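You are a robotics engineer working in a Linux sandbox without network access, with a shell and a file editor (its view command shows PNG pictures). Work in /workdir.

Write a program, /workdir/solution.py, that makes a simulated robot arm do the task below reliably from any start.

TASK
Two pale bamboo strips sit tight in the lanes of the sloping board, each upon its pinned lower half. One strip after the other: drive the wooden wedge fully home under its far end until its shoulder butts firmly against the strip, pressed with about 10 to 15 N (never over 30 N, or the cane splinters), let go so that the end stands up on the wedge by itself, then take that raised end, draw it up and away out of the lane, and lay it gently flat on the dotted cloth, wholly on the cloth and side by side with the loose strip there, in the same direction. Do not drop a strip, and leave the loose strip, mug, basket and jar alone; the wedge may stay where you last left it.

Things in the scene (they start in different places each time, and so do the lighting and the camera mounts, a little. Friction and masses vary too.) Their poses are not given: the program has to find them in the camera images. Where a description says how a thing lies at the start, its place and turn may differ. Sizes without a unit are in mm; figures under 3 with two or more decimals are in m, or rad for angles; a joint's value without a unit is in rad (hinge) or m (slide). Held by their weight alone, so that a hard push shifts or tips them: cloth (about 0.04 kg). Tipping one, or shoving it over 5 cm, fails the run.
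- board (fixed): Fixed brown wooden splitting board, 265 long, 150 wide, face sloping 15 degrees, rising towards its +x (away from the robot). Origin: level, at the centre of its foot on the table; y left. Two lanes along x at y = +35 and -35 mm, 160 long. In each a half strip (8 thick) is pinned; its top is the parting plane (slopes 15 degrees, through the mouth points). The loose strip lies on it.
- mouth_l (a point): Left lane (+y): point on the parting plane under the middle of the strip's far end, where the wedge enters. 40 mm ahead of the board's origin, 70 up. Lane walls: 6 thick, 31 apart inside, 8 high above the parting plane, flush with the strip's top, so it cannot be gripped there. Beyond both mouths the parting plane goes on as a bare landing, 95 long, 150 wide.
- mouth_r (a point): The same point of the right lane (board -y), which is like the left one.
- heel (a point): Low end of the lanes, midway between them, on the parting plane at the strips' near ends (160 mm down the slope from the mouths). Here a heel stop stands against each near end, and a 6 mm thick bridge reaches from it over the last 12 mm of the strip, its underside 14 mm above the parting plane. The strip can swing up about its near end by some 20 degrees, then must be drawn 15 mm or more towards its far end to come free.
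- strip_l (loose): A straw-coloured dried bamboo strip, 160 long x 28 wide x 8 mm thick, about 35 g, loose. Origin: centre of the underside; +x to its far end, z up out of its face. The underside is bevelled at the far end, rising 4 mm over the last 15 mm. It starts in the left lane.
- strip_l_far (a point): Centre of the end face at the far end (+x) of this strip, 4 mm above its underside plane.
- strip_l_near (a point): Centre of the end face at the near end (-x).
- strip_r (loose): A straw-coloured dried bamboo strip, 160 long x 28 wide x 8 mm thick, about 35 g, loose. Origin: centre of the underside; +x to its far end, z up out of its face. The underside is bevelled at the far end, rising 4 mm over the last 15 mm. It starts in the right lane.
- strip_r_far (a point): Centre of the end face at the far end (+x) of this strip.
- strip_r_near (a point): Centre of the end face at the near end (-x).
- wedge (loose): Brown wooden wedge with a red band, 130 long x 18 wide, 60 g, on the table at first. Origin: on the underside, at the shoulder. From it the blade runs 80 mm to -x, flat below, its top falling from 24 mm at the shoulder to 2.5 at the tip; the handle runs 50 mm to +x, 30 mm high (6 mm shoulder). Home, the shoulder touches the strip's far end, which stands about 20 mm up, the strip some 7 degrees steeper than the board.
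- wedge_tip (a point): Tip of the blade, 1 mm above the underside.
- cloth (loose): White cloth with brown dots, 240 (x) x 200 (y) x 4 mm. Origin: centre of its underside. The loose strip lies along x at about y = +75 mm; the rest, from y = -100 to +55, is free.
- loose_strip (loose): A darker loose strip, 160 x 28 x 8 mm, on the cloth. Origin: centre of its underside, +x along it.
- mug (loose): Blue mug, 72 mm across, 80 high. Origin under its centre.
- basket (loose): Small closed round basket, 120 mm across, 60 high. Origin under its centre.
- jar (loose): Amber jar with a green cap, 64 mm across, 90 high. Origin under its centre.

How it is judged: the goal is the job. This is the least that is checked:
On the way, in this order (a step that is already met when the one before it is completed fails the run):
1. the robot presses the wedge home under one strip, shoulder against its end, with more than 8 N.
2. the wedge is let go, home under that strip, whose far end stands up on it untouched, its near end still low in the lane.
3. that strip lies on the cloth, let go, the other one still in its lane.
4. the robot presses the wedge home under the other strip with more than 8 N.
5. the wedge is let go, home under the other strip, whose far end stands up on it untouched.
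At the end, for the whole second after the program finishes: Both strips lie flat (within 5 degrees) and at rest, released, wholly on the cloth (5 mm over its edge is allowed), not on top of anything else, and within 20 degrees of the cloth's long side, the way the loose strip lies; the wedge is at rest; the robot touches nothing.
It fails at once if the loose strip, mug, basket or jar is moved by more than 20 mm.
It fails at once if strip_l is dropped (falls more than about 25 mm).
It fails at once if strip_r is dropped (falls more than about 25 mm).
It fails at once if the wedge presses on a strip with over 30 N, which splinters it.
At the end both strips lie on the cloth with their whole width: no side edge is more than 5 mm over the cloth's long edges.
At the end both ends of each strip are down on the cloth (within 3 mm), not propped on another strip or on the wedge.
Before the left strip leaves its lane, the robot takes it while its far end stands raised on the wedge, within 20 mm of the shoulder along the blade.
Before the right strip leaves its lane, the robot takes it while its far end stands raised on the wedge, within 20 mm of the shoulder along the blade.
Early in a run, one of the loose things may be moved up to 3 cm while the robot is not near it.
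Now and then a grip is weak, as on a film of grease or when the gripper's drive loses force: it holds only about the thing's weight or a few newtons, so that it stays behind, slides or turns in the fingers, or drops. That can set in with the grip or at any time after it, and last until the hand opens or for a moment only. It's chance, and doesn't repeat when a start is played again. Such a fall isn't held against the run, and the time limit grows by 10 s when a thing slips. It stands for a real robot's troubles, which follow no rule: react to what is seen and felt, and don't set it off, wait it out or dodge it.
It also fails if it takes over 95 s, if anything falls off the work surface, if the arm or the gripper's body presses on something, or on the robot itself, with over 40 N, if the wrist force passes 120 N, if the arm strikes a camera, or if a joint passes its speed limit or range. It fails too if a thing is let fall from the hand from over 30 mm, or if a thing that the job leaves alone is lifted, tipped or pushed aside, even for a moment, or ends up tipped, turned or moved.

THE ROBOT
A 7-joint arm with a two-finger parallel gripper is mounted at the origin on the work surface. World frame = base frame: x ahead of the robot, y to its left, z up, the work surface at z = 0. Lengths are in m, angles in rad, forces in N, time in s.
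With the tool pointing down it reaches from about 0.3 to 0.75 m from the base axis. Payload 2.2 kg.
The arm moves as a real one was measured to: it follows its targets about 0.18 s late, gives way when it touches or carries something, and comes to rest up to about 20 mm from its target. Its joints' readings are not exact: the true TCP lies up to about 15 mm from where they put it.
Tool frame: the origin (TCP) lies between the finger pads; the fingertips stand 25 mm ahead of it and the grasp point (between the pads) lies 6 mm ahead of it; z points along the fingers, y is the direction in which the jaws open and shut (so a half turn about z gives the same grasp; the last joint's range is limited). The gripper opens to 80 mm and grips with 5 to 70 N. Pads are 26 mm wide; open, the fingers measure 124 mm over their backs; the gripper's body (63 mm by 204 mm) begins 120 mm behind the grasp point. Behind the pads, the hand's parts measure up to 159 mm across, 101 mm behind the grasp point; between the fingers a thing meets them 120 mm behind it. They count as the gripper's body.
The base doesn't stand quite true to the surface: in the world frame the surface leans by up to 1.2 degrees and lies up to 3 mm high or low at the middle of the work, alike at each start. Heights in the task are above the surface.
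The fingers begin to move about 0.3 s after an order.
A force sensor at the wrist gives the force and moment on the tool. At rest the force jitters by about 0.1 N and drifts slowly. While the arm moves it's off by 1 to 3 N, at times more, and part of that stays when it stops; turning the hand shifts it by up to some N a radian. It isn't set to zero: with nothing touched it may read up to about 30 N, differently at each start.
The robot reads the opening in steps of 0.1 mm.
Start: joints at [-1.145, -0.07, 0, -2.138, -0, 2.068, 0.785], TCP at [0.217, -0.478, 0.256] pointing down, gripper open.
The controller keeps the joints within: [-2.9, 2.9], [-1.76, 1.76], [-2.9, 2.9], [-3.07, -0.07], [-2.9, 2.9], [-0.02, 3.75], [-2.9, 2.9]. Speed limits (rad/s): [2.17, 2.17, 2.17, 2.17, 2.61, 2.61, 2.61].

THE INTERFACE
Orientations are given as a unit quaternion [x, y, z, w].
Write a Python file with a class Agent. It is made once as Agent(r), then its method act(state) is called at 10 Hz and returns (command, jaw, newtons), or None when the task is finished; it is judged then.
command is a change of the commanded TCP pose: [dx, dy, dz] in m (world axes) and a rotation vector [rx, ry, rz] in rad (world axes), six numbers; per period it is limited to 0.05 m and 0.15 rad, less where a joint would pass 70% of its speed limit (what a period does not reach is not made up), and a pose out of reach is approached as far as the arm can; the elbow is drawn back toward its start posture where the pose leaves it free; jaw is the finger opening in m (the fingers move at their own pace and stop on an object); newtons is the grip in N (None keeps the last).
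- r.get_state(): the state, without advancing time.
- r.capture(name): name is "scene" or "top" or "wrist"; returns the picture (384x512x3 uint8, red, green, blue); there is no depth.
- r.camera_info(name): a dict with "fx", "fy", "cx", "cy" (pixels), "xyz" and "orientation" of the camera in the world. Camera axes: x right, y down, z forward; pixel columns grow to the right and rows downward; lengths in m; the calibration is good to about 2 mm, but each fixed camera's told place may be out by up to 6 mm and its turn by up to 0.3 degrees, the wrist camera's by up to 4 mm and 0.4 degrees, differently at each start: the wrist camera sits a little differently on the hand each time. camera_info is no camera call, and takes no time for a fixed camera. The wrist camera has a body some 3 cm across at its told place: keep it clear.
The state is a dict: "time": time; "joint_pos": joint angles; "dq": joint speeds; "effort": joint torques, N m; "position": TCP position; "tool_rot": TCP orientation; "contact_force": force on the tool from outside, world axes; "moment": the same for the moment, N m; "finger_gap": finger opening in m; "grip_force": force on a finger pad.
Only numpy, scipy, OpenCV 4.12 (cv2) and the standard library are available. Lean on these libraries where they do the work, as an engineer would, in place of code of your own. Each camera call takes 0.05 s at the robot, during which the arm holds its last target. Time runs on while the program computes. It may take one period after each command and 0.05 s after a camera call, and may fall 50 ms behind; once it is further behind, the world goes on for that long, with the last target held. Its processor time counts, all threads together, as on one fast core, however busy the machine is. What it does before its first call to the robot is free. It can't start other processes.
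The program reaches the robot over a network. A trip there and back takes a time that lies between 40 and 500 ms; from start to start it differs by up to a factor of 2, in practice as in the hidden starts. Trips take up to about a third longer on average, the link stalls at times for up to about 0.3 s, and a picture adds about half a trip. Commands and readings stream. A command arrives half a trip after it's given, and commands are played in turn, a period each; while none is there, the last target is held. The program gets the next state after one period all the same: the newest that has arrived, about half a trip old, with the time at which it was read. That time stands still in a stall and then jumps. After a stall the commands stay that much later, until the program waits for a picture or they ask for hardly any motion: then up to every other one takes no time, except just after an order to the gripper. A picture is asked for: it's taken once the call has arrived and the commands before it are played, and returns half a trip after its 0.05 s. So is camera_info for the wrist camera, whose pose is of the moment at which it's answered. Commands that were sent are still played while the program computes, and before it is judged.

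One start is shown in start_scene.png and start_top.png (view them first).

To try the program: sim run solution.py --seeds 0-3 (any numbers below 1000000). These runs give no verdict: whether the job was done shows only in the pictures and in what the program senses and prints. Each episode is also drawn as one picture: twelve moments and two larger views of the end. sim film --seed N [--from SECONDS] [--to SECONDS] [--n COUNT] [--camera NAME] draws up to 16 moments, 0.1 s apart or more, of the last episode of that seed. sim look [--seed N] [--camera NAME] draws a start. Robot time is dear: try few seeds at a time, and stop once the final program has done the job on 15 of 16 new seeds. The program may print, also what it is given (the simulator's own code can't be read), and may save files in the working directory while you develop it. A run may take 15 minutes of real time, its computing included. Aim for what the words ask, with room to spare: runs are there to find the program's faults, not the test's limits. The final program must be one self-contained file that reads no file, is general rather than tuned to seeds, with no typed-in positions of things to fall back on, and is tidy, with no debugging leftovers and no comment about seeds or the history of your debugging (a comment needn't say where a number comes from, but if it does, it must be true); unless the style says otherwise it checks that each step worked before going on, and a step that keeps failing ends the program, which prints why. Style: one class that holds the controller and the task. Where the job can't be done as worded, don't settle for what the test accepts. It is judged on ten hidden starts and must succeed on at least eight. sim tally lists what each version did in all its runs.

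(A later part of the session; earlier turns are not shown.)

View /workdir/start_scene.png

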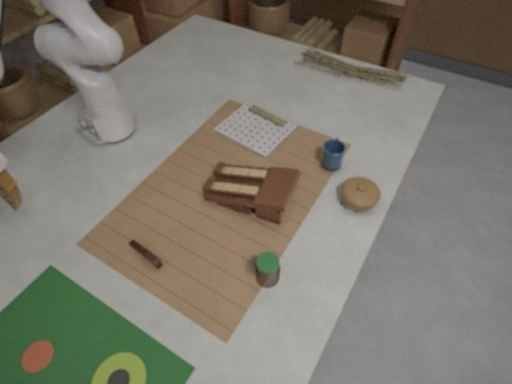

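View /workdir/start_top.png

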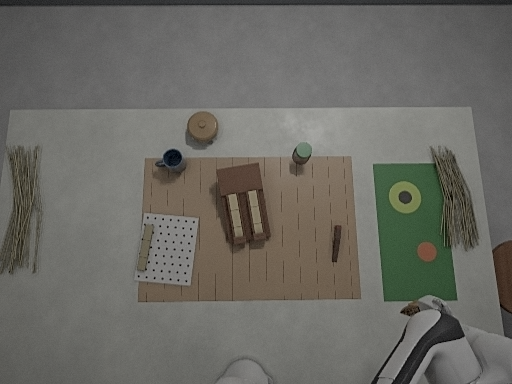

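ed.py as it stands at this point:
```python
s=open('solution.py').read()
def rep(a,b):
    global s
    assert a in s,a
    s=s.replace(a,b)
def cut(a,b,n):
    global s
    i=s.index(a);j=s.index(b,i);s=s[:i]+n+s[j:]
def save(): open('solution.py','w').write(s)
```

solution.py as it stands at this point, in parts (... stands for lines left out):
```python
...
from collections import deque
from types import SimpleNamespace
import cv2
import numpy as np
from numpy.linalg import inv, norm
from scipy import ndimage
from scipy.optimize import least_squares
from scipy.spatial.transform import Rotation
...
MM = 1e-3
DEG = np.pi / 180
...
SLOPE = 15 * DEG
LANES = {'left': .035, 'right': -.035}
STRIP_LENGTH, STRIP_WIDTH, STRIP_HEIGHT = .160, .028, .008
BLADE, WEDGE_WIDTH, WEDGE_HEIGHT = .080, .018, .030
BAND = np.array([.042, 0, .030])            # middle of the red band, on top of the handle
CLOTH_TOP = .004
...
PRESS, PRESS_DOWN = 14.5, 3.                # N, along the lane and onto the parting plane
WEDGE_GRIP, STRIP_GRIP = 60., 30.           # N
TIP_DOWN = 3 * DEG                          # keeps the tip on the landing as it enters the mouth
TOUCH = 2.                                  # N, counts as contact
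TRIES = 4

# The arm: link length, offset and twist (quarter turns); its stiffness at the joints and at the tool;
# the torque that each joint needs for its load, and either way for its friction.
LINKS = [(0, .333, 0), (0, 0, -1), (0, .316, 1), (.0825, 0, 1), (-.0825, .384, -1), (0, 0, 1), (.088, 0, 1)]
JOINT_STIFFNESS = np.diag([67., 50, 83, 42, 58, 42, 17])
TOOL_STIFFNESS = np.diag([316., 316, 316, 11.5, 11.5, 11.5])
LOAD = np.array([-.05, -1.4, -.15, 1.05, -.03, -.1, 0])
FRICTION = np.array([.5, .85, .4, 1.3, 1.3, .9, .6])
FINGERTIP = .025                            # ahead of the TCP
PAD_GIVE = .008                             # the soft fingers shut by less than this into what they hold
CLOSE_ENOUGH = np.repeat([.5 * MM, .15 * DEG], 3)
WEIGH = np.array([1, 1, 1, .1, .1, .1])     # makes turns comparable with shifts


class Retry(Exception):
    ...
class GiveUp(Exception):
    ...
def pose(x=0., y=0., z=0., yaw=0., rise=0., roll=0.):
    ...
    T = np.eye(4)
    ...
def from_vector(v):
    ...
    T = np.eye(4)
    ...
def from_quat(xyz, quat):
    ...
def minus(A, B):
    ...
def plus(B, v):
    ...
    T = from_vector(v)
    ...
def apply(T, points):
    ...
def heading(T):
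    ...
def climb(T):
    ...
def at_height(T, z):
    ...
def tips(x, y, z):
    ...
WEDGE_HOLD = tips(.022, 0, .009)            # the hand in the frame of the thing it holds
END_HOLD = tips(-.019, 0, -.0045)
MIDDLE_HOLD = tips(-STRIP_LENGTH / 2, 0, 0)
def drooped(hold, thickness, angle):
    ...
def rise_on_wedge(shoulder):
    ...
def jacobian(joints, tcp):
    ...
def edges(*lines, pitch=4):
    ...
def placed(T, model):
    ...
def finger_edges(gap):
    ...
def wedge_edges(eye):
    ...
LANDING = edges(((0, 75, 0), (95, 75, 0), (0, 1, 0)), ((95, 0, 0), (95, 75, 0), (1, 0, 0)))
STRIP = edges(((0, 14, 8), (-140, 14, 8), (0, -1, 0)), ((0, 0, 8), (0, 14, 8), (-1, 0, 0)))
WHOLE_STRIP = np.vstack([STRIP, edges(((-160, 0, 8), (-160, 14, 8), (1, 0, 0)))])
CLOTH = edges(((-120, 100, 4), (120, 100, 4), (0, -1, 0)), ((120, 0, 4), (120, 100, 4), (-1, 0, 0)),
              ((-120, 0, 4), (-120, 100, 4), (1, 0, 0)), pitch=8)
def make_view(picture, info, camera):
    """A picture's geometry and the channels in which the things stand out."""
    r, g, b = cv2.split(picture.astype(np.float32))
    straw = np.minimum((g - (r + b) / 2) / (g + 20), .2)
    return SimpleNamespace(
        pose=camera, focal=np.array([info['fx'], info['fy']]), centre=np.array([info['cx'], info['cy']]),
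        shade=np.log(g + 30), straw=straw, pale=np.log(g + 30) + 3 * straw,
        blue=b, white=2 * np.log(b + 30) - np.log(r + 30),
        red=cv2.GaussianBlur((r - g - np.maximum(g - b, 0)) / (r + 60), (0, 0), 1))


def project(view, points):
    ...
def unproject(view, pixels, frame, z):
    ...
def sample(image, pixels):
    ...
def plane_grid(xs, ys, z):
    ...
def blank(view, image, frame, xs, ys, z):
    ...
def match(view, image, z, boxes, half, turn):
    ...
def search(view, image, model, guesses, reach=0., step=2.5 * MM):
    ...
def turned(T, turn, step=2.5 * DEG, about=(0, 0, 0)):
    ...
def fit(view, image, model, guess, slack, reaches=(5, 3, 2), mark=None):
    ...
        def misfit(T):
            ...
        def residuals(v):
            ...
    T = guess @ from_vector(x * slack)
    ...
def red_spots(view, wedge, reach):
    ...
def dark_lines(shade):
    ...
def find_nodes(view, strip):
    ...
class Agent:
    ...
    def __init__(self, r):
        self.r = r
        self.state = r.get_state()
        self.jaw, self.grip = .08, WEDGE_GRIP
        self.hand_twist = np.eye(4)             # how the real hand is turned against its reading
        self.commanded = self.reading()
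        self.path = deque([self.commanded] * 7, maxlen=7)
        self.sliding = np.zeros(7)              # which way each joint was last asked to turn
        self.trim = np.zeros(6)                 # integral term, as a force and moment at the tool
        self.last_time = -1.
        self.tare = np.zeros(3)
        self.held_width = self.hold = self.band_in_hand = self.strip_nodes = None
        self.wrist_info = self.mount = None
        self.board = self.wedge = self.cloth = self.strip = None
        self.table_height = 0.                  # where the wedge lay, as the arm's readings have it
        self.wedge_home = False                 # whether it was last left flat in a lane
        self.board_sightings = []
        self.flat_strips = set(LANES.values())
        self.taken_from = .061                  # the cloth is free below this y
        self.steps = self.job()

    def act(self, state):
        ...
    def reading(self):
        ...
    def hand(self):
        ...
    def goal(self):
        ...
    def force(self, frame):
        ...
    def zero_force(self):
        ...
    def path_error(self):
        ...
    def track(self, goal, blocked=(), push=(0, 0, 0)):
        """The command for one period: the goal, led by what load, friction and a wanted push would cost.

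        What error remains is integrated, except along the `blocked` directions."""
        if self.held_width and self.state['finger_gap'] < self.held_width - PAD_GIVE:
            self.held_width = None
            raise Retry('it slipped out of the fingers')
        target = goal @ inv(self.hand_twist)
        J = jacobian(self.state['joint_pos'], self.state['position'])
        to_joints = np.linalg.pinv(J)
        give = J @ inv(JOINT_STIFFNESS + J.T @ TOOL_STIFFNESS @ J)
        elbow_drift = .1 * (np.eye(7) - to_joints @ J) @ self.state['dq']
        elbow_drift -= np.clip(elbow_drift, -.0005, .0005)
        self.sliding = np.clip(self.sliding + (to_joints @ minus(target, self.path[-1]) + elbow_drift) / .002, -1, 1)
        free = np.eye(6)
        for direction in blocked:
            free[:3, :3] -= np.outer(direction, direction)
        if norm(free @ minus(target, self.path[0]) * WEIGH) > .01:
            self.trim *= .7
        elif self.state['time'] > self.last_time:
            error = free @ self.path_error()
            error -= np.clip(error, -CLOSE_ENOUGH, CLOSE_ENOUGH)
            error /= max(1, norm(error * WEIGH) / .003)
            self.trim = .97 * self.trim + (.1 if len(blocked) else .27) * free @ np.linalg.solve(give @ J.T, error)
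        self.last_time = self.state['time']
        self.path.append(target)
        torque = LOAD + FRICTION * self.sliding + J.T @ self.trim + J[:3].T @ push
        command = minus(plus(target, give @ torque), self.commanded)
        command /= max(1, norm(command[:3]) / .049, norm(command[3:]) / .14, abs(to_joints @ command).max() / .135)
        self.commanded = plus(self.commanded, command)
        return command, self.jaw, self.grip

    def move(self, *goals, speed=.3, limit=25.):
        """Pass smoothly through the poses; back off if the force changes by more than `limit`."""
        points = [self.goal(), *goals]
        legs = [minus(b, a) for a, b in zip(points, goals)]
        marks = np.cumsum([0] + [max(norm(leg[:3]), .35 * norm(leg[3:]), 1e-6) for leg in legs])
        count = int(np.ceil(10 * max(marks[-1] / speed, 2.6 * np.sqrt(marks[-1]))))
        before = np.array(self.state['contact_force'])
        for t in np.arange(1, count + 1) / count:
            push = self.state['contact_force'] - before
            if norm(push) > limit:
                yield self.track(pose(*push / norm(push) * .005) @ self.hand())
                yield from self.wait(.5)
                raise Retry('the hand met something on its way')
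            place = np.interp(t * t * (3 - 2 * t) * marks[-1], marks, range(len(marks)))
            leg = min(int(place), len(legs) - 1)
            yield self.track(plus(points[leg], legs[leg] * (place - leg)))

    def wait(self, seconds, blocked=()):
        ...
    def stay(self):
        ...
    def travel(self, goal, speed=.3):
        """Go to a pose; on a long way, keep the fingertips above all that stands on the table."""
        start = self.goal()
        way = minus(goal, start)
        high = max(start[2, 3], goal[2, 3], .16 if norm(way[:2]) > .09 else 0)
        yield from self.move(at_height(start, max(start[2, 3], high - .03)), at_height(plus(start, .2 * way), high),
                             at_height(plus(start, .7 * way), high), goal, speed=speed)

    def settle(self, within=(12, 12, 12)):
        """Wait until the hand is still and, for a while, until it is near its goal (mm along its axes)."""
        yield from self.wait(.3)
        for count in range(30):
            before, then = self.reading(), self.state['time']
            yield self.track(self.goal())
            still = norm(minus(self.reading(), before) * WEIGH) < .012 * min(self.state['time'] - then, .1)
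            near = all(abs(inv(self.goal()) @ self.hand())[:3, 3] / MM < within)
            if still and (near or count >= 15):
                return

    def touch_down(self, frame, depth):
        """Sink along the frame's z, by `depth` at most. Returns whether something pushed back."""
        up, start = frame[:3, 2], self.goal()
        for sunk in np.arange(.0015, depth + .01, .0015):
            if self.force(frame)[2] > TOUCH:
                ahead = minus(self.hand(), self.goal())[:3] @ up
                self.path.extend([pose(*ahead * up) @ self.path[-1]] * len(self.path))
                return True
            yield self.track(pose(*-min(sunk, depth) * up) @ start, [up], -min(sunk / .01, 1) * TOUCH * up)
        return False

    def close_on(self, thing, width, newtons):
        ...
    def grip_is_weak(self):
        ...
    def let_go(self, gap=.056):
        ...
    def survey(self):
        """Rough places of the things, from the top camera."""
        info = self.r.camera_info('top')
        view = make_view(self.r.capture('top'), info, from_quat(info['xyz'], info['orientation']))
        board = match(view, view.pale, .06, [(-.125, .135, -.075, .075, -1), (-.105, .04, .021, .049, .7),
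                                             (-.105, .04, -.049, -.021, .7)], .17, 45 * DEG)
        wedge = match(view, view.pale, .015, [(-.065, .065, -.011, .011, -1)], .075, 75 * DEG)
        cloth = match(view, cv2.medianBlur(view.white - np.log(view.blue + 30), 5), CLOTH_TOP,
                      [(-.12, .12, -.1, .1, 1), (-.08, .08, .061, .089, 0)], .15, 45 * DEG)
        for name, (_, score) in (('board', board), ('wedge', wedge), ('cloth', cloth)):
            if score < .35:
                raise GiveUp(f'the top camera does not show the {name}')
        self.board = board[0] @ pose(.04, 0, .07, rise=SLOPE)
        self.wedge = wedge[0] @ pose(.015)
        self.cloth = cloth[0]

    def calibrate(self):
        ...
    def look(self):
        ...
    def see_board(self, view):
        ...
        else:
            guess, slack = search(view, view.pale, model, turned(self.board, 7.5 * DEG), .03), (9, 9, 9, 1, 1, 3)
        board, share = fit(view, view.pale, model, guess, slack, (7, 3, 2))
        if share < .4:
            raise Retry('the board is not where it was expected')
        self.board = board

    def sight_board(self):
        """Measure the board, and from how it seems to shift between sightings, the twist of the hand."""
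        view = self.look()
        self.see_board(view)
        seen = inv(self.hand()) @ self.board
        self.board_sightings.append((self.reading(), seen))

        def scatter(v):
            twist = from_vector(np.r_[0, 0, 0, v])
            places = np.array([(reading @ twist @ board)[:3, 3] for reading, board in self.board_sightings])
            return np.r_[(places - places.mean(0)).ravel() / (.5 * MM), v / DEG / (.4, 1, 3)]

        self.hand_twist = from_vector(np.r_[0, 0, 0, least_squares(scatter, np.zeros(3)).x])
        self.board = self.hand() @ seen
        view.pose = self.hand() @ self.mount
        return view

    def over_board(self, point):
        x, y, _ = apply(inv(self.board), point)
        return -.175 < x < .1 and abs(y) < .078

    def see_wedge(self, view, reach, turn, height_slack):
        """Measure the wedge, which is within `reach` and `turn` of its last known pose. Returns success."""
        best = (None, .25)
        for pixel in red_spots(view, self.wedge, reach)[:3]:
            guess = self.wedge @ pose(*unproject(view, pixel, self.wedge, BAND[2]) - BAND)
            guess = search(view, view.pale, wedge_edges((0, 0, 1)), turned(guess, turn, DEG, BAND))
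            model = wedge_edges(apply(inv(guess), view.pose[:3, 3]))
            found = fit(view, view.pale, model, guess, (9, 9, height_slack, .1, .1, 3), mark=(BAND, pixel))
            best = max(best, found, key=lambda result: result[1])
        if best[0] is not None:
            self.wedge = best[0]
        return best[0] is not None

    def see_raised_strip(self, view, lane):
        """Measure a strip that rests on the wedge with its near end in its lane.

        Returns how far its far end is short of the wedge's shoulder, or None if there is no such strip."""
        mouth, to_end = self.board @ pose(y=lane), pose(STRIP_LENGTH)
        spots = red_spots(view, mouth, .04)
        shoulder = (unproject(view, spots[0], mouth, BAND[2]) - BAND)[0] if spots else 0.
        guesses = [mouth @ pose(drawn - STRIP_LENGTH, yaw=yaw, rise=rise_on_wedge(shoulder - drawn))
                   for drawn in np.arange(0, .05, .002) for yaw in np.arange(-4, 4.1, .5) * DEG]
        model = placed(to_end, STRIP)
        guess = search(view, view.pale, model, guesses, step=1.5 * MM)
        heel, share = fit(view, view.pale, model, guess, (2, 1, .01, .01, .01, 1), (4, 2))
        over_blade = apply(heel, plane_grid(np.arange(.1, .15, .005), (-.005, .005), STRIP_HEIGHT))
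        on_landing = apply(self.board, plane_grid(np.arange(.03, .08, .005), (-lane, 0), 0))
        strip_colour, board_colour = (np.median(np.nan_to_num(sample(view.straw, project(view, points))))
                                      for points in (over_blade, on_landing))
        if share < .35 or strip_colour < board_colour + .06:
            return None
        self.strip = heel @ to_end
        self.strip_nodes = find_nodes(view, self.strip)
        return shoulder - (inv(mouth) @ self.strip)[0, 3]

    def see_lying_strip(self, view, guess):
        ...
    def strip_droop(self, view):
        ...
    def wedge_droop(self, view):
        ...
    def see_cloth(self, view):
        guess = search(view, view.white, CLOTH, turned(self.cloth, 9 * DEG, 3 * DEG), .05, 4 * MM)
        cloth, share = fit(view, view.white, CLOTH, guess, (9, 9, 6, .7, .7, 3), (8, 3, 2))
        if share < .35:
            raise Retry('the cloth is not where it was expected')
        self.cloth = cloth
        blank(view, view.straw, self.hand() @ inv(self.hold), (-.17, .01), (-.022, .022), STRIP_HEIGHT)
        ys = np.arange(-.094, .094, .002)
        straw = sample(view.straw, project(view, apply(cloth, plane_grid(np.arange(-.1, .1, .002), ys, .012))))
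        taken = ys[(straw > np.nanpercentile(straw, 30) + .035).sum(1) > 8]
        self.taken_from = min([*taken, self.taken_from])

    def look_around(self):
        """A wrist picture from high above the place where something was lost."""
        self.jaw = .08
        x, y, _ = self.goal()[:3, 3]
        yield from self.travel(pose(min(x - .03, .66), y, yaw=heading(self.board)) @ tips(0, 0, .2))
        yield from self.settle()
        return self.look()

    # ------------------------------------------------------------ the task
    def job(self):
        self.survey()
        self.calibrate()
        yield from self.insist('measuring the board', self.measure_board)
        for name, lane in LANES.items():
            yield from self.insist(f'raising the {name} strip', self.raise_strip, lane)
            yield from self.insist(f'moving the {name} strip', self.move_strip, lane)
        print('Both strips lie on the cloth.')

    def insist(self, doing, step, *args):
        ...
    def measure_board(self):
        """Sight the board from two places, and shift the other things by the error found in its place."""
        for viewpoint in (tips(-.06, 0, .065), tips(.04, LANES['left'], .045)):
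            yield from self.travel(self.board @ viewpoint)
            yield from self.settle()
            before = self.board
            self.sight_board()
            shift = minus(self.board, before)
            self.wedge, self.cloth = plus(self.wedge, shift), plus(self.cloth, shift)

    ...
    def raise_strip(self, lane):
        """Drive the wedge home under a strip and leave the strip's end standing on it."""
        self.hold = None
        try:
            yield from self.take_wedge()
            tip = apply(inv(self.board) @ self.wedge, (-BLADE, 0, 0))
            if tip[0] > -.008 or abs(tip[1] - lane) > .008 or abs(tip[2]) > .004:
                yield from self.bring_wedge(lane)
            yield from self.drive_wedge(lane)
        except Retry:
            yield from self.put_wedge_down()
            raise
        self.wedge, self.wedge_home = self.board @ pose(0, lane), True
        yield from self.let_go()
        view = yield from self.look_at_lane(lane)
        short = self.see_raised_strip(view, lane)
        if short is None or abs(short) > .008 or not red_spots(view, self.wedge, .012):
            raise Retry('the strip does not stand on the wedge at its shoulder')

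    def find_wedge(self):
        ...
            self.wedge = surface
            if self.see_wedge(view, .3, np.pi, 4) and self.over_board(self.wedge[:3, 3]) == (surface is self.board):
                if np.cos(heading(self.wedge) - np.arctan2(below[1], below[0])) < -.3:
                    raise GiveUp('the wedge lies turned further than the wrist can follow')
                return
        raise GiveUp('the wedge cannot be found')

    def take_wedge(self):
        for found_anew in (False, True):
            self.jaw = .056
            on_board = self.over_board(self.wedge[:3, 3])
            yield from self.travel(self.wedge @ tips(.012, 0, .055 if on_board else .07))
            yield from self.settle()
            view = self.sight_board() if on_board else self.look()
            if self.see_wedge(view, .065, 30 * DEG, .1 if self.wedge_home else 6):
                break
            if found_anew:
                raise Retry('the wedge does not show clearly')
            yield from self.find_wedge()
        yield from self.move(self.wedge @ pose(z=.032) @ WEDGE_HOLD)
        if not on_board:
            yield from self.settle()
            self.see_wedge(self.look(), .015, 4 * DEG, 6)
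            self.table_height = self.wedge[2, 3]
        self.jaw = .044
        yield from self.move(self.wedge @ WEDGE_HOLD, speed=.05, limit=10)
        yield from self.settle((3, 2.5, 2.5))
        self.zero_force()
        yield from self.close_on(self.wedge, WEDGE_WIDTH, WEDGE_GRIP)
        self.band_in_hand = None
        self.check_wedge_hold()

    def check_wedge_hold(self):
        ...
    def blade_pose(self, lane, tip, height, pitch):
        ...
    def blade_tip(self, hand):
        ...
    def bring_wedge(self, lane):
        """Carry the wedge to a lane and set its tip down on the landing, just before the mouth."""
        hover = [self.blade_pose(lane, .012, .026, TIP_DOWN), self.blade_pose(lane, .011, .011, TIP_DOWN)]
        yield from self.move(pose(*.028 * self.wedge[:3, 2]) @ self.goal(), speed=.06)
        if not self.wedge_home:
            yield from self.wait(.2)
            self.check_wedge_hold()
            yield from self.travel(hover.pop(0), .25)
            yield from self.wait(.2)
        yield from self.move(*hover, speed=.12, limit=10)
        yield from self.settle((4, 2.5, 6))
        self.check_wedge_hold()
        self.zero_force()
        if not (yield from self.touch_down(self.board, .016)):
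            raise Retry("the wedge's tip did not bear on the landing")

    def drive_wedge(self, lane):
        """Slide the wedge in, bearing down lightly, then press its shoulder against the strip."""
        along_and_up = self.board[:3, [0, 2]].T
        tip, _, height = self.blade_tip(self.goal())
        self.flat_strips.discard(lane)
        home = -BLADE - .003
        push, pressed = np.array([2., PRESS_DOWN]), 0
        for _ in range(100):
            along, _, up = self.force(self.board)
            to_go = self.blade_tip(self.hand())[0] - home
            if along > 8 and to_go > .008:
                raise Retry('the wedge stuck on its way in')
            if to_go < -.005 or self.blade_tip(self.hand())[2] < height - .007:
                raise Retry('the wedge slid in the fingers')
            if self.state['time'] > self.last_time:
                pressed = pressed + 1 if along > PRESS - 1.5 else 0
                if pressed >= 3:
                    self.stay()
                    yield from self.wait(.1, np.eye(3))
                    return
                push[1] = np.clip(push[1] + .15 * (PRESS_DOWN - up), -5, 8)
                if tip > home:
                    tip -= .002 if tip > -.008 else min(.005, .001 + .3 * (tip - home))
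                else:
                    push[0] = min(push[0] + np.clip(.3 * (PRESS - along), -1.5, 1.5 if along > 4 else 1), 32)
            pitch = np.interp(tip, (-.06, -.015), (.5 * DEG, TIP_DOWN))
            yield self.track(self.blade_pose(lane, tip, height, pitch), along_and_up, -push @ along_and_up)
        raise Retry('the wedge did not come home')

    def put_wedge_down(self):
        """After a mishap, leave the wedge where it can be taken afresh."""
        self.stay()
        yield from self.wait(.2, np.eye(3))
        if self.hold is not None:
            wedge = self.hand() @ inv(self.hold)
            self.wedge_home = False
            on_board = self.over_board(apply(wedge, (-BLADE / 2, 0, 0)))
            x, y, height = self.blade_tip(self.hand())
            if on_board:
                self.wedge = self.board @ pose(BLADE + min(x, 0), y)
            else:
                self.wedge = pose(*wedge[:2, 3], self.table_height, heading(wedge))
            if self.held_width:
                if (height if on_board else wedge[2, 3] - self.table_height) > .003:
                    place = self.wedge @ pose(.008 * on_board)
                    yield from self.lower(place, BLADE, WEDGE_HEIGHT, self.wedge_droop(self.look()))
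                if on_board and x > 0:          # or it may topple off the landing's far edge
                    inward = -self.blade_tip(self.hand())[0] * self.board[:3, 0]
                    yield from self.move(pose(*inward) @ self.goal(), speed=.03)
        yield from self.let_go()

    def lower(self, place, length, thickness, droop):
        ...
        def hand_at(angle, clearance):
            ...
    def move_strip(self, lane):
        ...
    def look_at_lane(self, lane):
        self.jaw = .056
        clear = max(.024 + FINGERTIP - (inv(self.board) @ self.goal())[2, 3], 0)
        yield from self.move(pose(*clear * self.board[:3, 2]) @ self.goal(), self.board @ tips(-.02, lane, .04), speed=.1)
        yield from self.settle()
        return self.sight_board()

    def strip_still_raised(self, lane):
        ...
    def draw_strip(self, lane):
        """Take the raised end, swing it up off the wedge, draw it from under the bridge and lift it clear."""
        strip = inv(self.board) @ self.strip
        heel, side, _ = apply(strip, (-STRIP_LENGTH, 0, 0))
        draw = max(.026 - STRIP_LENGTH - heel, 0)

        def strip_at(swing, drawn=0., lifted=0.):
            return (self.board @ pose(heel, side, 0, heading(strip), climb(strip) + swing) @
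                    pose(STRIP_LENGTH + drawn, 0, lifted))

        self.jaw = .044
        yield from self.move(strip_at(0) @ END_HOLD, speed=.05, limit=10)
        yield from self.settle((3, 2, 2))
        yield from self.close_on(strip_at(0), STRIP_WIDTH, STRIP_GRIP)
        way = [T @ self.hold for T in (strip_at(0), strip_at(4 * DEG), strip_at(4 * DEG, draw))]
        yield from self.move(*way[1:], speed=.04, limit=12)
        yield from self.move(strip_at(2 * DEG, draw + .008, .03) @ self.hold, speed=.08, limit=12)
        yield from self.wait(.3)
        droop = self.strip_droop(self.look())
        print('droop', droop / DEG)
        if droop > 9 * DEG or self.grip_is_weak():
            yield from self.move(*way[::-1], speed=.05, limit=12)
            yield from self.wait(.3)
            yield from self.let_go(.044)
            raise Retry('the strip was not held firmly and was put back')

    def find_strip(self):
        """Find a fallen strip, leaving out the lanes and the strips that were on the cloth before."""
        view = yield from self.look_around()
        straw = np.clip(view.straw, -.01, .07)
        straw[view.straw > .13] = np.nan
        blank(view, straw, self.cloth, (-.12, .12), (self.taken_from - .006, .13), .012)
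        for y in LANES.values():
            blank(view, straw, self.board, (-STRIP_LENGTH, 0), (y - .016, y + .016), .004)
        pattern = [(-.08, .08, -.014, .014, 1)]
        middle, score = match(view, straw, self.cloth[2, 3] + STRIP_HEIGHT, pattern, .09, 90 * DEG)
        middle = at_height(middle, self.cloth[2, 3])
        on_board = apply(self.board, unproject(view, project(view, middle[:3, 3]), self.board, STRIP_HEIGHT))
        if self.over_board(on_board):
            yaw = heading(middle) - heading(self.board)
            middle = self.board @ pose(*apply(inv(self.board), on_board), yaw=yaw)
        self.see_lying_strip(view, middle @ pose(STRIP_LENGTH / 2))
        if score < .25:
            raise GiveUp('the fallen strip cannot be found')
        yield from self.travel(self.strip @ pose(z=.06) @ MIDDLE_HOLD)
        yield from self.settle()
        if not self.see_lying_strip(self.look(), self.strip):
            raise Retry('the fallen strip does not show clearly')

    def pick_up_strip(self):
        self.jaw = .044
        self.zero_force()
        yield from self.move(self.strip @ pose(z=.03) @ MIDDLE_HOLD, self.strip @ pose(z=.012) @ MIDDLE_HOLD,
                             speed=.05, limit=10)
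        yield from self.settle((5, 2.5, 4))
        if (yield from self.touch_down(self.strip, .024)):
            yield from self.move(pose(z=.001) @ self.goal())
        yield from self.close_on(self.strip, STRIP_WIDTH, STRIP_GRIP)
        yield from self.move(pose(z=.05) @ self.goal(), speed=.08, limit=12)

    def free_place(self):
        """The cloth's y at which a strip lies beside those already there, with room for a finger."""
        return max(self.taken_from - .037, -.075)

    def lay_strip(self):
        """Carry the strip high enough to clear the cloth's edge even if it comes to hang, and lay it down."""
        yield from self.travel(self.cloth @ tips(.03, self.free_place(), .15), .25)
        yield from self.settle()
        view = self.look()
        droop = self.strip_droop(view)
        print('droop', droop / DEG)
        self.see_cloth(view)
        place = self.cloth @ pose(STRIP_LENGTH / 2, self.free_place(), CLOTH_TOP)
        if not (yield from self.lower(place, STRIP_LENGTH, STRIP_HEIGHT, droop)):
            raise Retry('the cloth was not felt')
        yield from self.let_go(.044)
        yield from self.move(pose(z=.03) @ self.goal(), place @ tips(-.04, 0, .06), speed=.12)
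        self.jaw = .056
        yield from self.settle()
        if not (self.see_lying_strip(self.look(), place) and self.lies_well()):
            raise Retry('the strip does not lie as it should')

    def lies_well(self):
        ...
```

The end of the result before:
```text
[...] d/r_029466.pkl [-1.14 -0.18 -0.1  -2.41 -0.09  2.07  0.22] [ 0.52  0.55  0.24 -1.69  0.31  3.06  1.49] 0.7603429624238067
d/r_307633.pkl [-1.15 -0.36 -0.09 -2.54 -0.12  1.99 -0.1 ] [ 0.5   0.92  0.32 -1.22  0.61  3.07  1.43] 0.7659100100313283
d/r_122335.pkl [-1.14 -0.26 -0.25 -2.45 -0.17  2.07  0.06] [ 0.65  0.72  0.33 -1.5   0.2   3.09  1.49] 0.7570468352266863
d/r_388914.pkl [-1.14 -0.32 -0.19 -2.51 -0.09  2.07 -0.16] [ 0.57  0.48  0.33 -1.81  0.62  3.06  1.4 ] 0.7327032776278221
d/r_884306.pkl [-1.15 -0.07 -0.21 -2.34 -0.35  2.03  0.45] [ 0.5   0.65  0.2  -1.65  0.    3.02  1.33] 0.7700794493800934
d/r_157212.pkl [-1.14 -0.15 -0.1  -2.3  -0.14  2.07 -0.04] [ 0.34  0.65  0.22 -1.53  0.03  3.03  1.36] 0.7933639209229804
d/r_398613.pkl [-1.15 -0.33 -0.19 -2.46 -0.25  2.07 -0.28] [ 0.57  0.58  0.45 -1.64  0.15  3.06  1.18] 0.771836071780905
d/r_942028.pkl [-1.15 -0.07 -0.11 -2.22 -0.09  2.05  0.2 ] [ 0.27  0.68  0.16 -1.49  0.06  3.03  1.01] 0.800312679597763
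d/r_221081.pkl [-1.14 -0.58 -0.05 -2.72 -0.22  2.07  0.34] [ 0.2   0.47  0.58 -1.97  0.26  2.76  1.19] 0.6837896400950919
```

```bash
cd /workdir; python3 - <<'E'
import pickle,glob
from solution import *
np.set_printoptions(precision=2,suppress=True,linewidth=250,sign=' ')
L=pickle.load(open('d/r_307633.pkl','rb'))['log']
for i,l in enumerate(L[3:],3):
    t=l['st']['time'];J=jacobian(l['st']['joint_pos'],l['st']['position'])
    if 27<t<29.6: print('%.1f'%t,np.linalg.pinv(J)@minus(l['cmd'],L[i-1]['cmd'])*10,l['st']['joint_pos'],l['st']['dq'],'%.3f'%np.linalg.svd(J)[1][-1])
for f in '398613 122335 221081 406143 307633 195642 930440 424119'.split():
    L=pickle.load(open(f'd/r_{f}.pkl','rb'))['log'];E=np.array([minus(a['goal'],a['hand']) for a,b in zip(L,L[1:]) if a['n'][-1:]==['settle'] and b['n']!=a['n']]);print(f,(norm(E[:,:3],axis=1)*1e3).round(),abs(E[:,3:]).max()/DEG)
E
```

```text
27.1 [ 0.1   0.02 -0.12  0.08 -0.19 -0.06  0.18] [-0.23  0.15  0.24 -2.46  0.54  3.07  0.08] [ 0.02  0.   -0.04  0.08 -0.24 -0.05  0.2 ] 0.077
27.1 [ 0.07  0.01 -0.09  0.05 -0.14 -0.04  0.13] [-0.22  0.15  0.23 -2.46  0.52  3.06  0.1 ] [ 0.05  0.   -0.07  0.1  -0.18 -0.08  0.16] 0.079
27.2 [ 0.03  0.   -0.04  0.02 -0.06 -0.02  0.06] [-0.22  0.15  0.23 -2.45  0.5   3.05  0.11] [ 0.06 -0.   -0.08  0.1  -0.15 -0.08  0.15] 0.082
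27.4 [ 0.09 -0.26 -0.13 -0.1  -0.2  -0.16  0.2 ] [-0.21  0.15  0.22 -2.44  0.49  3.05  0.13] [ 0.06  0.   -0.08  0.08 -0.13 -0.07  0.13] 0.085
27.4 [ 0.19 -0.18 -0.27  0.01 -0.44 -0.28  0.42] [-0.2   0.15  0.21 -2.43  0.48  3.04  0.14] [ 0.05  0.   -0.06  0.05 -0.09 -0.05  0.09] 0.086
27.6 [ 0.21 -0.22 -0.31  0.01 -0.51 -0.34  0.48] [-0.2   0.15  0.21 -2.43  0.47  3.04  0.15] [ 0.05  0.   -0.06  0.03 -0.11 -0.04  0.1 ] 0.088
27.6 [ 0.18 -0.18 -0.25  0.01 -0.42 -0.28  0.4 ] [-0.19  0.15  0.2  -2.42  0.45  3.03  0.16] [ 0.08 -0.01 -0.12  0.05 -0.24 -0.11  0.21] 0.090
27.8 [ 0.08 -0.08 -0.11  0.   -0.2  -0.12  0.19] [-0.18  0.15  0.18 -2.42  0.42  3.01  0.19] [ 0.1  -0.06 -0.16  0.07 -0.35 -0.23  0.31] 0.096
27.9 [ 0.02 -0.01 -0.02 -0.01 -0.05 -0.    0.05] [-0.17  0.14  0.17 -2.41  0.39  2.99  0.22] [ 0.09 -0.14 -0.16  0.08 -0.33 -0.3   0.31] 0.104
27.9 [ 0.01 -0.01 -0.02 -0.01 -0.04  0.    0.04] [-0.17  0.12  0.15 -2.4   0.36  2.96  0.24] [ 0.07 -0.16 -0.12  0.06 -0.25 -0.28  0.24] 0.112
28.0 [-0.01 -0.01  0.01 -0.01  0.02  0.   -0.02] [-0.16  0.11  0.14 -2.4   0.34  2.94  0.26] [ 0.05 -0.14 -0.08  0.02 -0.13 -0.17  0.13] 0.118
28.3 [ 0.1  -0.03 -0.06  0.02 -0.3  -0.07  0.35] [-0.15  0.1   0.13 -2.4   0.33  2.92  0.27] [ 0.03 -0.   -0.03  0.    0.   -0.01  0.  ] 0.122
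28.4 [ 0.24 -0.06 -0.12  0.07 -0.64 -0.2   0.81] [-0.15  0.1   0.13 -2.4   0.33  2.92  0.27] [ 0.01  0.   -0.01  0.    0.    0.   -0.  ] 0.122
28.5 [ 0.38 -0.1  -0.19  0.11 -0.99 -0.31  1.27] [-0.15  0.1   0.13 -2.4   0.33  2.92  0.28] [ 0.03  0.   -0.03 -0.   -0.1  -0.02  0.1 ] 0.122
28.6 [ 0.4  -0.1  -0.2   0.13 -1.05 -0.34  1.35] [-0.14  0.1   0.12 -2.4   0.31  2.92  0.3 ] [ 0.09 -0.   -0.06  0.01 -0.31 -0.07  0.36] 0.124
28.7 [ 0.4  -0.1  -0.17  0.16 -1.03 -0.39  1.35] [-0.13  0.1   0.12 -2.39  0.26  2.9   0.36] [ 0.19 -0.03 -0.06  0.09 -0.57 -0.22  0.74] 0.130
28.8 [ 0.4   0.12 -0.11  0.26 -0.97 -0.33  1.35] [-0.1   0.09  0.11 -2.38  0.2   2.87  0.44] [ 0.27 -0.05 -0.04  0.17 -0.65 -0.36  0.94] 0.142
28.9 [ 0.39  0.13 -0.04  0.3  -0.91 -0.39  1.35] [-0.08  0.09  0.11 -2.36  0.14  2.84  0.53] [ 0.3  -0.05 -0.    0.23 -0.58 -0.44  0.94] 0.155
29.0 [ 0.4   0.17  0.03  0.39 -0.83 -0.47  1.35] [-0.05  0.08  0.11 -2.33  0.09  2.79  0.62] [ 0.32 -0.03 -0.    0.29 -0.51 -0.49  0.9 ] 0.170
29.1 [ 0.41  0.24  0.1   0.5  -0.74 -0.58  1.35] [-0.01  0.08  0.11 -2.3   0.03  2.74  0.72] [ 0.34  0.01  0.    0.3  -0.45 -0.52  0.87] 0.186
29.2 [ 0.44  0.33  0.15  0.64 -0.65 -0.69  1.35] [ 0.02  0.09  0.11 -2.27 -0.01  2.68  0.81] [ 0.37  0.09  0.01  0.36 -0.39 -0.54  0.86] 0.198
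29.3 [ 0.49  0.44  0.19  0.8  -0.55 -0.82  1.35] [ 0.06  0.1   0.12 -2.23 -0.04  2.63  0.89] [ 0.4   0.22  0.05  0.49 -0.32 -0.6   0.86] 0.203
29.4 [ 0.55  0.56  0.21  1.   -0.46 -0.96  1.35] [ 0.1   0.13  0.12 -2.18 -0.07  2.57  0.97] [ 0.44  0.34  0.07  0.64 -0.26 -0.67  0.87] 0.201
29.5 [ 0.57  0.7   0.2   1.19 -0.32 -1.05  1.25] [ 0.15  0.17  0.13 -2.1  -0.09  2.49  1.07] [ 0.49  0.49  0.08  0.85 -0.17 -0.8   0.86] 0.195
29.6 [ 0.27  0.38  0.09  0.63 -0.1  -0.51  0.53] [ 0.2   0.23  0.14 -2.   -0.11  2.4   1.15] [ 0.54  0.63  0.08  1.09 -0.09 -0.94  0.85] 0.187
398613 [ 2.  2.  3.  3.  2.  5.  3.  2.  1.  3.  3.  3.  3.  6.  2.  2.  1.  3.  3.] 0.8112481248567442
122335 [  6.   2.   2.  16.  27.   3.  17.  24.   4.   2.   2.   2.   4.   3.   2.   3.   5.   2.   2.   2.   4.   3.] 1.096300902167495
221081 [ 3.  1.  3.  3.  4.  4.  4.  3.  3.  1.  2.] 0.4449940095657683
406143 [ 2.  2.  2.  0.  3.  5.  2.  2.  1.  4.  3.  4.  3.  4.  2.  4.  4.  2.  2.  1.  2.  3.] 0.6293239922192922
307633 [  3.   1.   1.   1.   3.   3.   3.   2.  11.   6.   9.  12.   3.   4.  12.   4.  12.   6.  11.] 1.0538052041930253
195642 [ 2.  2.  2.  3.  2.  4.  2.  2.  5.  4.  3.  1.  3.  4.  2.  2.  3.  3.  3.] 0.7616226612418934
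930440 [ 1.  0.  3.  3.  2.  6.  2.  2.  2.  3.  4.  6.  3.  5.  2.  2.  2.  3.  4.] 0.5802866420515802
424119 [ 7.  1.  2.  0.  2.  4.  2.  2.  2.  3.  3.  2.  3.  6.  2.  2.  2.  3.  3.] 0.46648141589497005
```

```bash
cd /workdir; python3 - <<'E'
from ed import *
rep("wedge_home","wedge_in_lane")
rep("self.wedge_in_lane = False                 # whether it was last left flat in a lane","self.wedge_in_lane = False              # whether it was last left flat in a lane")
rep("[.5, .85, .4, 1.3, 1.3, .9, .6]","[.38, .85, .42, 1.3, 1., .9, .45]")
rep(".max() / .135)",".max() / .12)")
rep("""        marks = np.cumsum([0] + [max(norm(leg[:3]), .35 * norm(leg[3:]), 1e-6) for leg in legs])
        count = int(np.ceil(10 * max(marks[-1] / speed, 2.6 * np.sqrt(marks[-1]))))
""","""        marks = np.cumsum([0] + [max(norm(leg[:3]), .35 * norm(leg[3:]), 1e-6) for leg in legs])
        to_joints = np.linalg.pinv(jacobian(self.state['joint_pos'], self.state['position']))
        turning = sum(abs(to_joints @ leg).max() for leg in legs)
        count = int(np.ceil(10 * max(marks[-1] / speed, 2.6 * np.sqrt(marks[-1]), turning / .75)))
""")
rep("""        yield from self.move(at_height(start, max(start[2, 3], high - .03)), at_height""","""        yield from self.move(at_height(start, max(start[2, 3], high - .02)), at_height""")
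rep(".16 if norm(way[:2])",".165 if norm(way[:2])")
cut("    def settle(","    def touch_down(",'''    def settle(self, within=np.inf):
        """Wait until the hand is still and, for a while, until it is near its goal (mm along its axes)."""
        yield from self.wait(.3)
        for count in range(30):
            before, then = self.reading(), self.state['time']
            yield self.track(self.goal())
            still = norm(minus(self.reading(), before) * WEIGH) < .012 * min(self.state['time'] - then, .1)
            near = all(abs(inv(self.goal()) @ self.hand())[:3, 3] / MM < within)
            if still and (near or count >= 15):
                return

    def look_from(self, viewpoint, speed=.3):
        """Travel to a pose in free air and take a picture there."""
        yield from self.travel(viewpoint, speed)
        yield from self.settle()
        view = self.look()
        miss = minus(self.hand(), self.goal())
        if norm(miss[:3]) > .007:               # more than friction explains: the controller cut a command short
            self.commanded = plus(self.commanded, miss * min(.7, .01 / norm(miss[:3])))
        return view

''')
rep("def touch_down(self, frame, depth):","def touch_down(self, frame, depth, newtons=2.5):")
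rep("[2] > TOUCH:","[2] > newtons:");rep("* TOUCH * up","* newtons * up")
cut("TOUCH = ","TRIES","")
rep("self.touch_down(self.board, .016)","self.touch_down(self.board, .02, 1.5)")
rep("""    def sight_board(self):
""","""    def sight_board(self, view):
""")
rep("        view = self.look()\n        self.see_board(view)\n","        self.see_board(view)\n")
rep("        view.pose = self.hand() @ self.mount\n        return view\n","        view.pose = self.hand() @ self.mount\n")
rep("""        yield from self.travel(pose(min(x - .03, .66), y, yaw=heading(self.board)) @ tips(0, 0, .2))
        yield from self.settle()
        return self.look()
""","""        return (yield from self.look_from(pose(min(x - .05, .64), y, yaw=heading(self.board)) @ tips(0, 0, .2)))
""")
rep("""            yield from self.travel(self.board @ viewpoint)
            yield from self.settle()
            before = self.board
            self.sight_board()
""","""            before = self.board
            self.sight_board((yield from self.look_from(self.board @ viewpoint)))
""")
rep("(tips(-.06, 0, .065), tips(.04, LANES['left'], .045))","(tips(-.07, 0, .065), tips(.025, LANES['left'], .05))")
rep("""        yield from self.settle()
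        return self.sight_board()
""","""        yield from self.settle()
        view = self.look()
        self.sight_board(view)
        return view
""")
rep("""        yield from self.travel(self.strip @ pose(z=.06) @ MIDDLE_HOLD)
        yield from self.settle()
        if not self.see_lying_strip(self.look(), self.strip):""","""        self.jaw = .056
        if not self.see_lying_strip((yield from self.look_from(self.strip @ pose(z=.08) @ MIDDLE_HOLD)), self.strip):""")
rep("""        yield from self.travel(self.cloth @ tips(.03, self.free_place(), .15), .25)
        yield from self.settle()
        view = self.look()
""","""        view = yield from self.look_from(self.cloth @ tips(.03, self.free_place(), .15), .25)
""")
cut("    def take_wedge(","        self.band_in_hand = None\n        self.check",'''    def leaned(self, thing, hold, gap):
        """The thing's pose, rolled away from the board as far as the backs of the fingers need."""
        backs = [(x, side * (gap / 2 + min(.004 + .5 * up, .03)), FINGERTIP - up)
                 for x in (-.013, .013) for side in (1, -1) for up in np.arange(.01, .11, .005)]
        away = -np.sign((inv(self.board) @ thing)[1, 3])
        for roll in np.arange(0, 22, 3) * DEG:
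            x, y, z = apply(inv(self.board) @ thing @ pose(roll=away * roll) @ hold, backs).T
            if not any((abs(y) < .079) & (x > -.175) & (x < .1) & (z < .003)):
                break
        return thing @ pose(roll=away * roll)

    def take_wedge(self):
        for found_anew in (False, True):
            self.jaw = .05
            on_board = self.over_board(self.wedge[:3, 3])
            view = yield from self.look_from(self.wedge @ tips(.012, 0, .055 if on_board else .105))
            if self.wedge_in_lane and (inv(self.board) @ self.wedge)[0, 3] < .015:
                self.sight_board(view)
            if self.wedge_in_lane and self.see_wedge_in_lane(view) or self.see_wedge(view, .065, 30 * DEG):
                break
            if found_anew:
                raise Retry('the wedge does not show clearly')
            yield from self.find_wedge()
        self.jaw = .038
        yield from self.move(self.leaned(self.wedge, WEDGE_HOLD, self.jaw) @ pose(z=.032) @ WEDGE_HOLD, limit=10)
        if not on_board:
            yield from self.settle()
            self.see_wedge(self.look(), .015, 4 * DEG)
            self.table_height = self.wedge[2, 3]
        wedge = self.leaned(self.wedge, WEDGE_HOLD, self.jaw)
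        yield from self.move(wedge @ WEDGE_HOLD, speed=.05, limit=10)
        yield from self.settle((3.5, 2.5, 3))
        self.zero_force()
        yield from self.close_on(wedge, WEDGE_WIDTH, WEDGE_GRIP)
''')
rep("def see_wedge(self, view, reach, turn, height_slack):","def see_wedge(self, view, reach, turn):")
rep("(9, 9, height_slack, .1, .1, 3)","(9, 9, 3, .1, .1, 3)");rep("np.pi, 4)","np.pi)")
rep("            self.wedge = best[0]\n","            self.wedge, self.wedge_in_lane = best[0], False\n")
rep("    def see_raised_strip(",'''    def see_wedge_in_lane(self, view):
        """Measure the wedge by its band alone, as its blade may be under a strip. Returns success."""
        for pixel in red_spots(view, self.wedge, .09)[:1]:
            shift = unproject(view, pixel, self.wedge, BAND[2]) - BAND
            if abs(shift[1]) < .009:
                self.wedge = self.wedge @ pose(*shift)
                return True
        return False

    def see_raised_strip(''')
cut("        yield from self.move(pose(*.028 * self.wedge","        yield from self.move(*hover",'''        yield from self.move(self.goal() @ pose(z=-.028), speed=.06)
        yield from self.wait(.1)
        self.check_wedge_hold()
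        if not self.over_board(self.wedge[:3, 3]):
            yield from self.travel(hover.pop(0), .25)
            yield from self.wait(.2)
''')
rep("""            to_go = self.blade_tip(self.hand())[0] - home
""","""            to_go, astray, sunk = self.blade_tip(self.hand()) - (home, lane, height)
""")
rep("if to_go < -.005 or self.blade_tip(self.hand())[2] < height - .007:","if to_go < -.007 or sunk < -.007:")
rep("self.blade_pose(lane, tip, height, pitch), along_and_up,","self.blade_pose(lane - .5 * astray, tip, height, pitch), along_and_up,")
rep("            self.wedge_in_lane = False\n            on_board","            on_board")
rep("""            if on_board:
                self.wedge = self.board @ pose(BLADE""","""            self.wedge_in_lane = on_board and x < -.008 and height < .003
            if on_board:
                self.wedge = self.board @ pose(BLADE""")
rep("place = self.wedge @ pose(.008 * on_board)","place = self.leaned(self.wedge @ pose(.008 if on_board and x > 0 else 0), self.hold, .038)")
rep("speed=.03)\n        yield from self.let_go()","speed=.03)\n        yield from self.let_go(.038)")
rep("            self.wedge_in_lane = False\n            yield from self.insist","            yield from self.insist")
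# cloth
rep("white=2 * np.log(b + 30) - np.log(r + 30)","white=2 * np.log((b + 30) / (r + 30))")
rep("cv2.medianBlur(view.white - np.log(view.blue + 30), 5)","cv2.medianBlur(view.white, 5)")
cut("        guess = search(view, view.white, CLOTH","        if share < .35:\n            raise Retry('the cloth",'''        """Measure the cloth, and how much of it is free, past the strip in the hand."""
        strips = cv2.dilate((view.straw > np.nanmedian(view.straw) + .03).astype(np.uint8), np.ones((9, 9))) > 0
        view.white[strips] = np.nan
        guess = at_height(self.cloth, apply(self.board, (0, 0, 0))[2] - MOUTH[2])
        guess = search(view, view.white, CLOTH, turned(guess, 9 * DEG, 3 * DEG), .05, 4 * MM)
        cloth, share = fit(view, view.white + view.shade, CLOTH, guess, (9, 9, .7, .3, .3, 3), (6, 3, 2))
''')
rep("if share < .35:\n            raise Retry('the cloth","if share < .25:\n            raise Retry('the cloth")
rep("apply(self.board, (0, 0, 0))[2]","self.board[2, 3]")
rep("pose(.04, 0, .07, rise=SLOPE)","pose(*MOUTH, rise=SLOPE)")
rep("LANES = ","MOUTH = (.040, 0, .070)                     # from the middle of the board's foot\nLANES = ")
rep("""        if not (yield from self.lower(place, STRIP_LENGTH, STRIP_HEIGHT, droop)):""","""        near_end_first = pose(rise=np.clip(DEG - droop, 0, 4 * DEG))
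        if not (yield from self.lower(place @ near_end_first, STRIP_LENGTH, STRIP_HEIGHT, droop)):""")
rep("droop > 9 * DEG","droop > 11 * DEG");rep("draw + .008, .03)","draw + .008, .035)")
cut("    def pick_up_strip(","    def free_place(",'''    def pick_up_strip(self):
        """Take a fallen strip by its middle."""
        self.jaw = .04
        strip = self.leaned(self.strip, MIDDLE_HOLD, self.jaw)
        yield from self.move(strip @ pose(z=.04) @ MIDDLE_HOLD, strip @ pose(z=.018) @ MIDDLE_HOLD, speed=.06, limit=10)
        yield from self.settle((5, 2.5, 5))
        self.zero_force()
        if (yield from self.touch_down(strip, .03)):
            yield from self.move(pose(z=.001) @ self.goal())
        yield from self.close_on(strip, STRIP_WIDTH, STRIP_GRIP)
        self.hold = MIDDLE_HOLD
        yield from self.move(self.goal() @ pose(z=-.04), speed=.08, limit=12)

''')
save()
E
cat > c3.py <<'E'
import pickle,glob,sys
from solution import *
np.set_printoptions(precision=1,suppress=True,linewidth=250,sign=' ')
rng=np.random.default_rng(0)
import solution;f0=solution.fit
def ff(*a,**k):
    global Q;r=f0(*a,**k);Q=r[1];return r
solution.fit=ff
for f in glob.glob('d/r_*'):
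    D=pickle.load(open(f,'rb'))
    for k,n,px,q,T,G in D['fits']:
        if n!='see_cloth':continue
        p,i,c,st,h=D['pics'][k];o=[]
        for t in range(4):
            A=Agent(SimpleNamespace(get_state=lambda:st,capture=lambda n:p));A.wrist_info=i;A.hand_twist=inv(A.reading())@h;A.mount=inv(h)@c;A.hold=END_HOLD;A.board=D['log'][-1]['board']
            A.cloth=T@pose(*rng.uniform(-.035,.035,2),0,rng.uniform(-.1,.1));A.see_cloth(A.look());o.append(np.r_[minus(A.cloth,T)[[0,1,2,5]]*[1e3,1e3,1e3,57],A.taken_from*1e3,Q*100])
        o=np.array(o);print(f,o.mean(0),np.ptp(o,axis=0))
E
python3 c3.py
```

```text
d/r_366466.pkl [ 0.1 -0.1 -0.8  0.1 61.  98.5] [ 0.1  0.1  0.5  0.1  0.   0. ]
d/r_366466.pkl [ 0.1 -0.1 -0.9  0.   5.5 96.5] [ 0.1  0.2  0.8  0.   2.   6.4]
d/r_195642.pkl [  0.1  -0.3  -1.1   0.   61.  100. ] [ 0.1  0.1  0.4  0.   0.   0. ]
d/r_195642.pkl [  0.    0.   -0.2   0.    6.  100. ] [ 0.   0.   0.1  0.   0.   0. ]
d/r_930440.pkl [  0.1  -0.1  -0.9   0.   61.  100. ] [ 0.   0.   0.2  0.   0.   0. ]
d/r_930440.pkl [  0.1   0.1  -0.8  -0.   10.  100. ] [ 0.   0.   0.2  0.   0.   0. ]
d/r_335204.pkl [ 0.2 -0.7 -1.9  0.  61.  88.7] [ 0.   0.1  0.2  0.   0.   0. ]
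d/r_335204.pkl [ 0.2 -0.7 -1.9  0.  10.  87. ] [ 0.   0.1  0.2  0.   0.   0. ]
d/r_188048.pkl [ 0.1 -0.9 -2.5  0.  -6.  70.2] [ 0.   0.1  0.3  0.   0.   1.5]
d/r_406143.pkl [  0.   -0.1  -0.2   0.   61.  100. ] [ 0.   0.1  0.4  0.   0.   0. ]
d/r_406143.pkl [  0.   -0.1  -0.1   0.    8.  100. ] [ 0.   0.   0.2  0.   0.   0. ]
d/r_424119.pkl [ 0.  -0.3 -1.   0.  61.  82.8] [ 0.   0.2  0.6  0.   0.   0. ]
d/r_424119.pkl [ 0.1 -0.4 -2.   0.  10.  68.5] [ 0.   0.2  0.9  0.   0.   9.2]
d/r_029466.pkl [ 0.3 -1.  -2.4 -0.  61.  71.7] [ 0.   0.1  0.1  0.   0.   0.4]
d/r_307633.pkl [ 0.  -0.4 -1.3  0.  61.  98. ] [ 0.   0.1  0.1  0.   0.   0. ]
d/r_307633.pkl [  2.7  31.    8.7   0.1   6.   97.2] [ 0.   0.1  0.2  0.   0.   2.2]
d/r_122335.pkl [ 0.1 -0.1 -1.4  0.  60.  97. ] [ 0.   0.   0.5  0.   0.   0. ]
d/r_122335.pkl [ 0.1  0.2 -1.5 -0.   6.  92.1] [ 0.   0.1  0.6  0.   0.   1.6]
d/r_388914.pkl [  0.   0.  -1.  -0.  58. 100.] [ 0.   0.   0.3  0.   0.   0. ]
d/r_388914.pkl [  0.1  -0.1  -1.    0.   -4.  100. ] [ 0.   0.   0.5  0.   0.   0. ]
d/r_388914.pkl [  0.1   0.3  -1.1  -0.1 -58.  100. ] [ 0.   0.2  0.6  0.   0.   0. ]
d/r_884306.pkl [ 0.1 -0.1 -0.9  0.  60.  94.3] [ 0.   0.   0.1  0.   0.   0. ]
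d/r_157212.pkl [  0.1  -0.   -0.8  -0.   58.  100. ] [ 0.  0.  0.  0.  0.  0.]
d/r_157212.pkl [  0.1  -0.   -0.8  -0.    6.  100. ] [ 0.  0.  0.  0.  0.  0.]
d/r_398613.pkl [ 0.2 -0.7 -1.9  0.  61.  85.6] [ 0.1  0.2  0.6  0.   0.   5.5]
d/r_398613.pkl [ 0.2 -0.3 -1.8  0.   6.  82. ] [ 0.   0.1  0.4  0.   0.   5.3]
d/r_942028.pkl [ 0.4 -0.7 -2.   0.  61.  92.2] [ 0.   0.   0.1  0.   0.   0. ]
d/r_942028.pkl [ 0.4 -0.8 -2.3  0.  10.  92.2] [ 0.   0.1  0.2  0.   0.   0. ]
```

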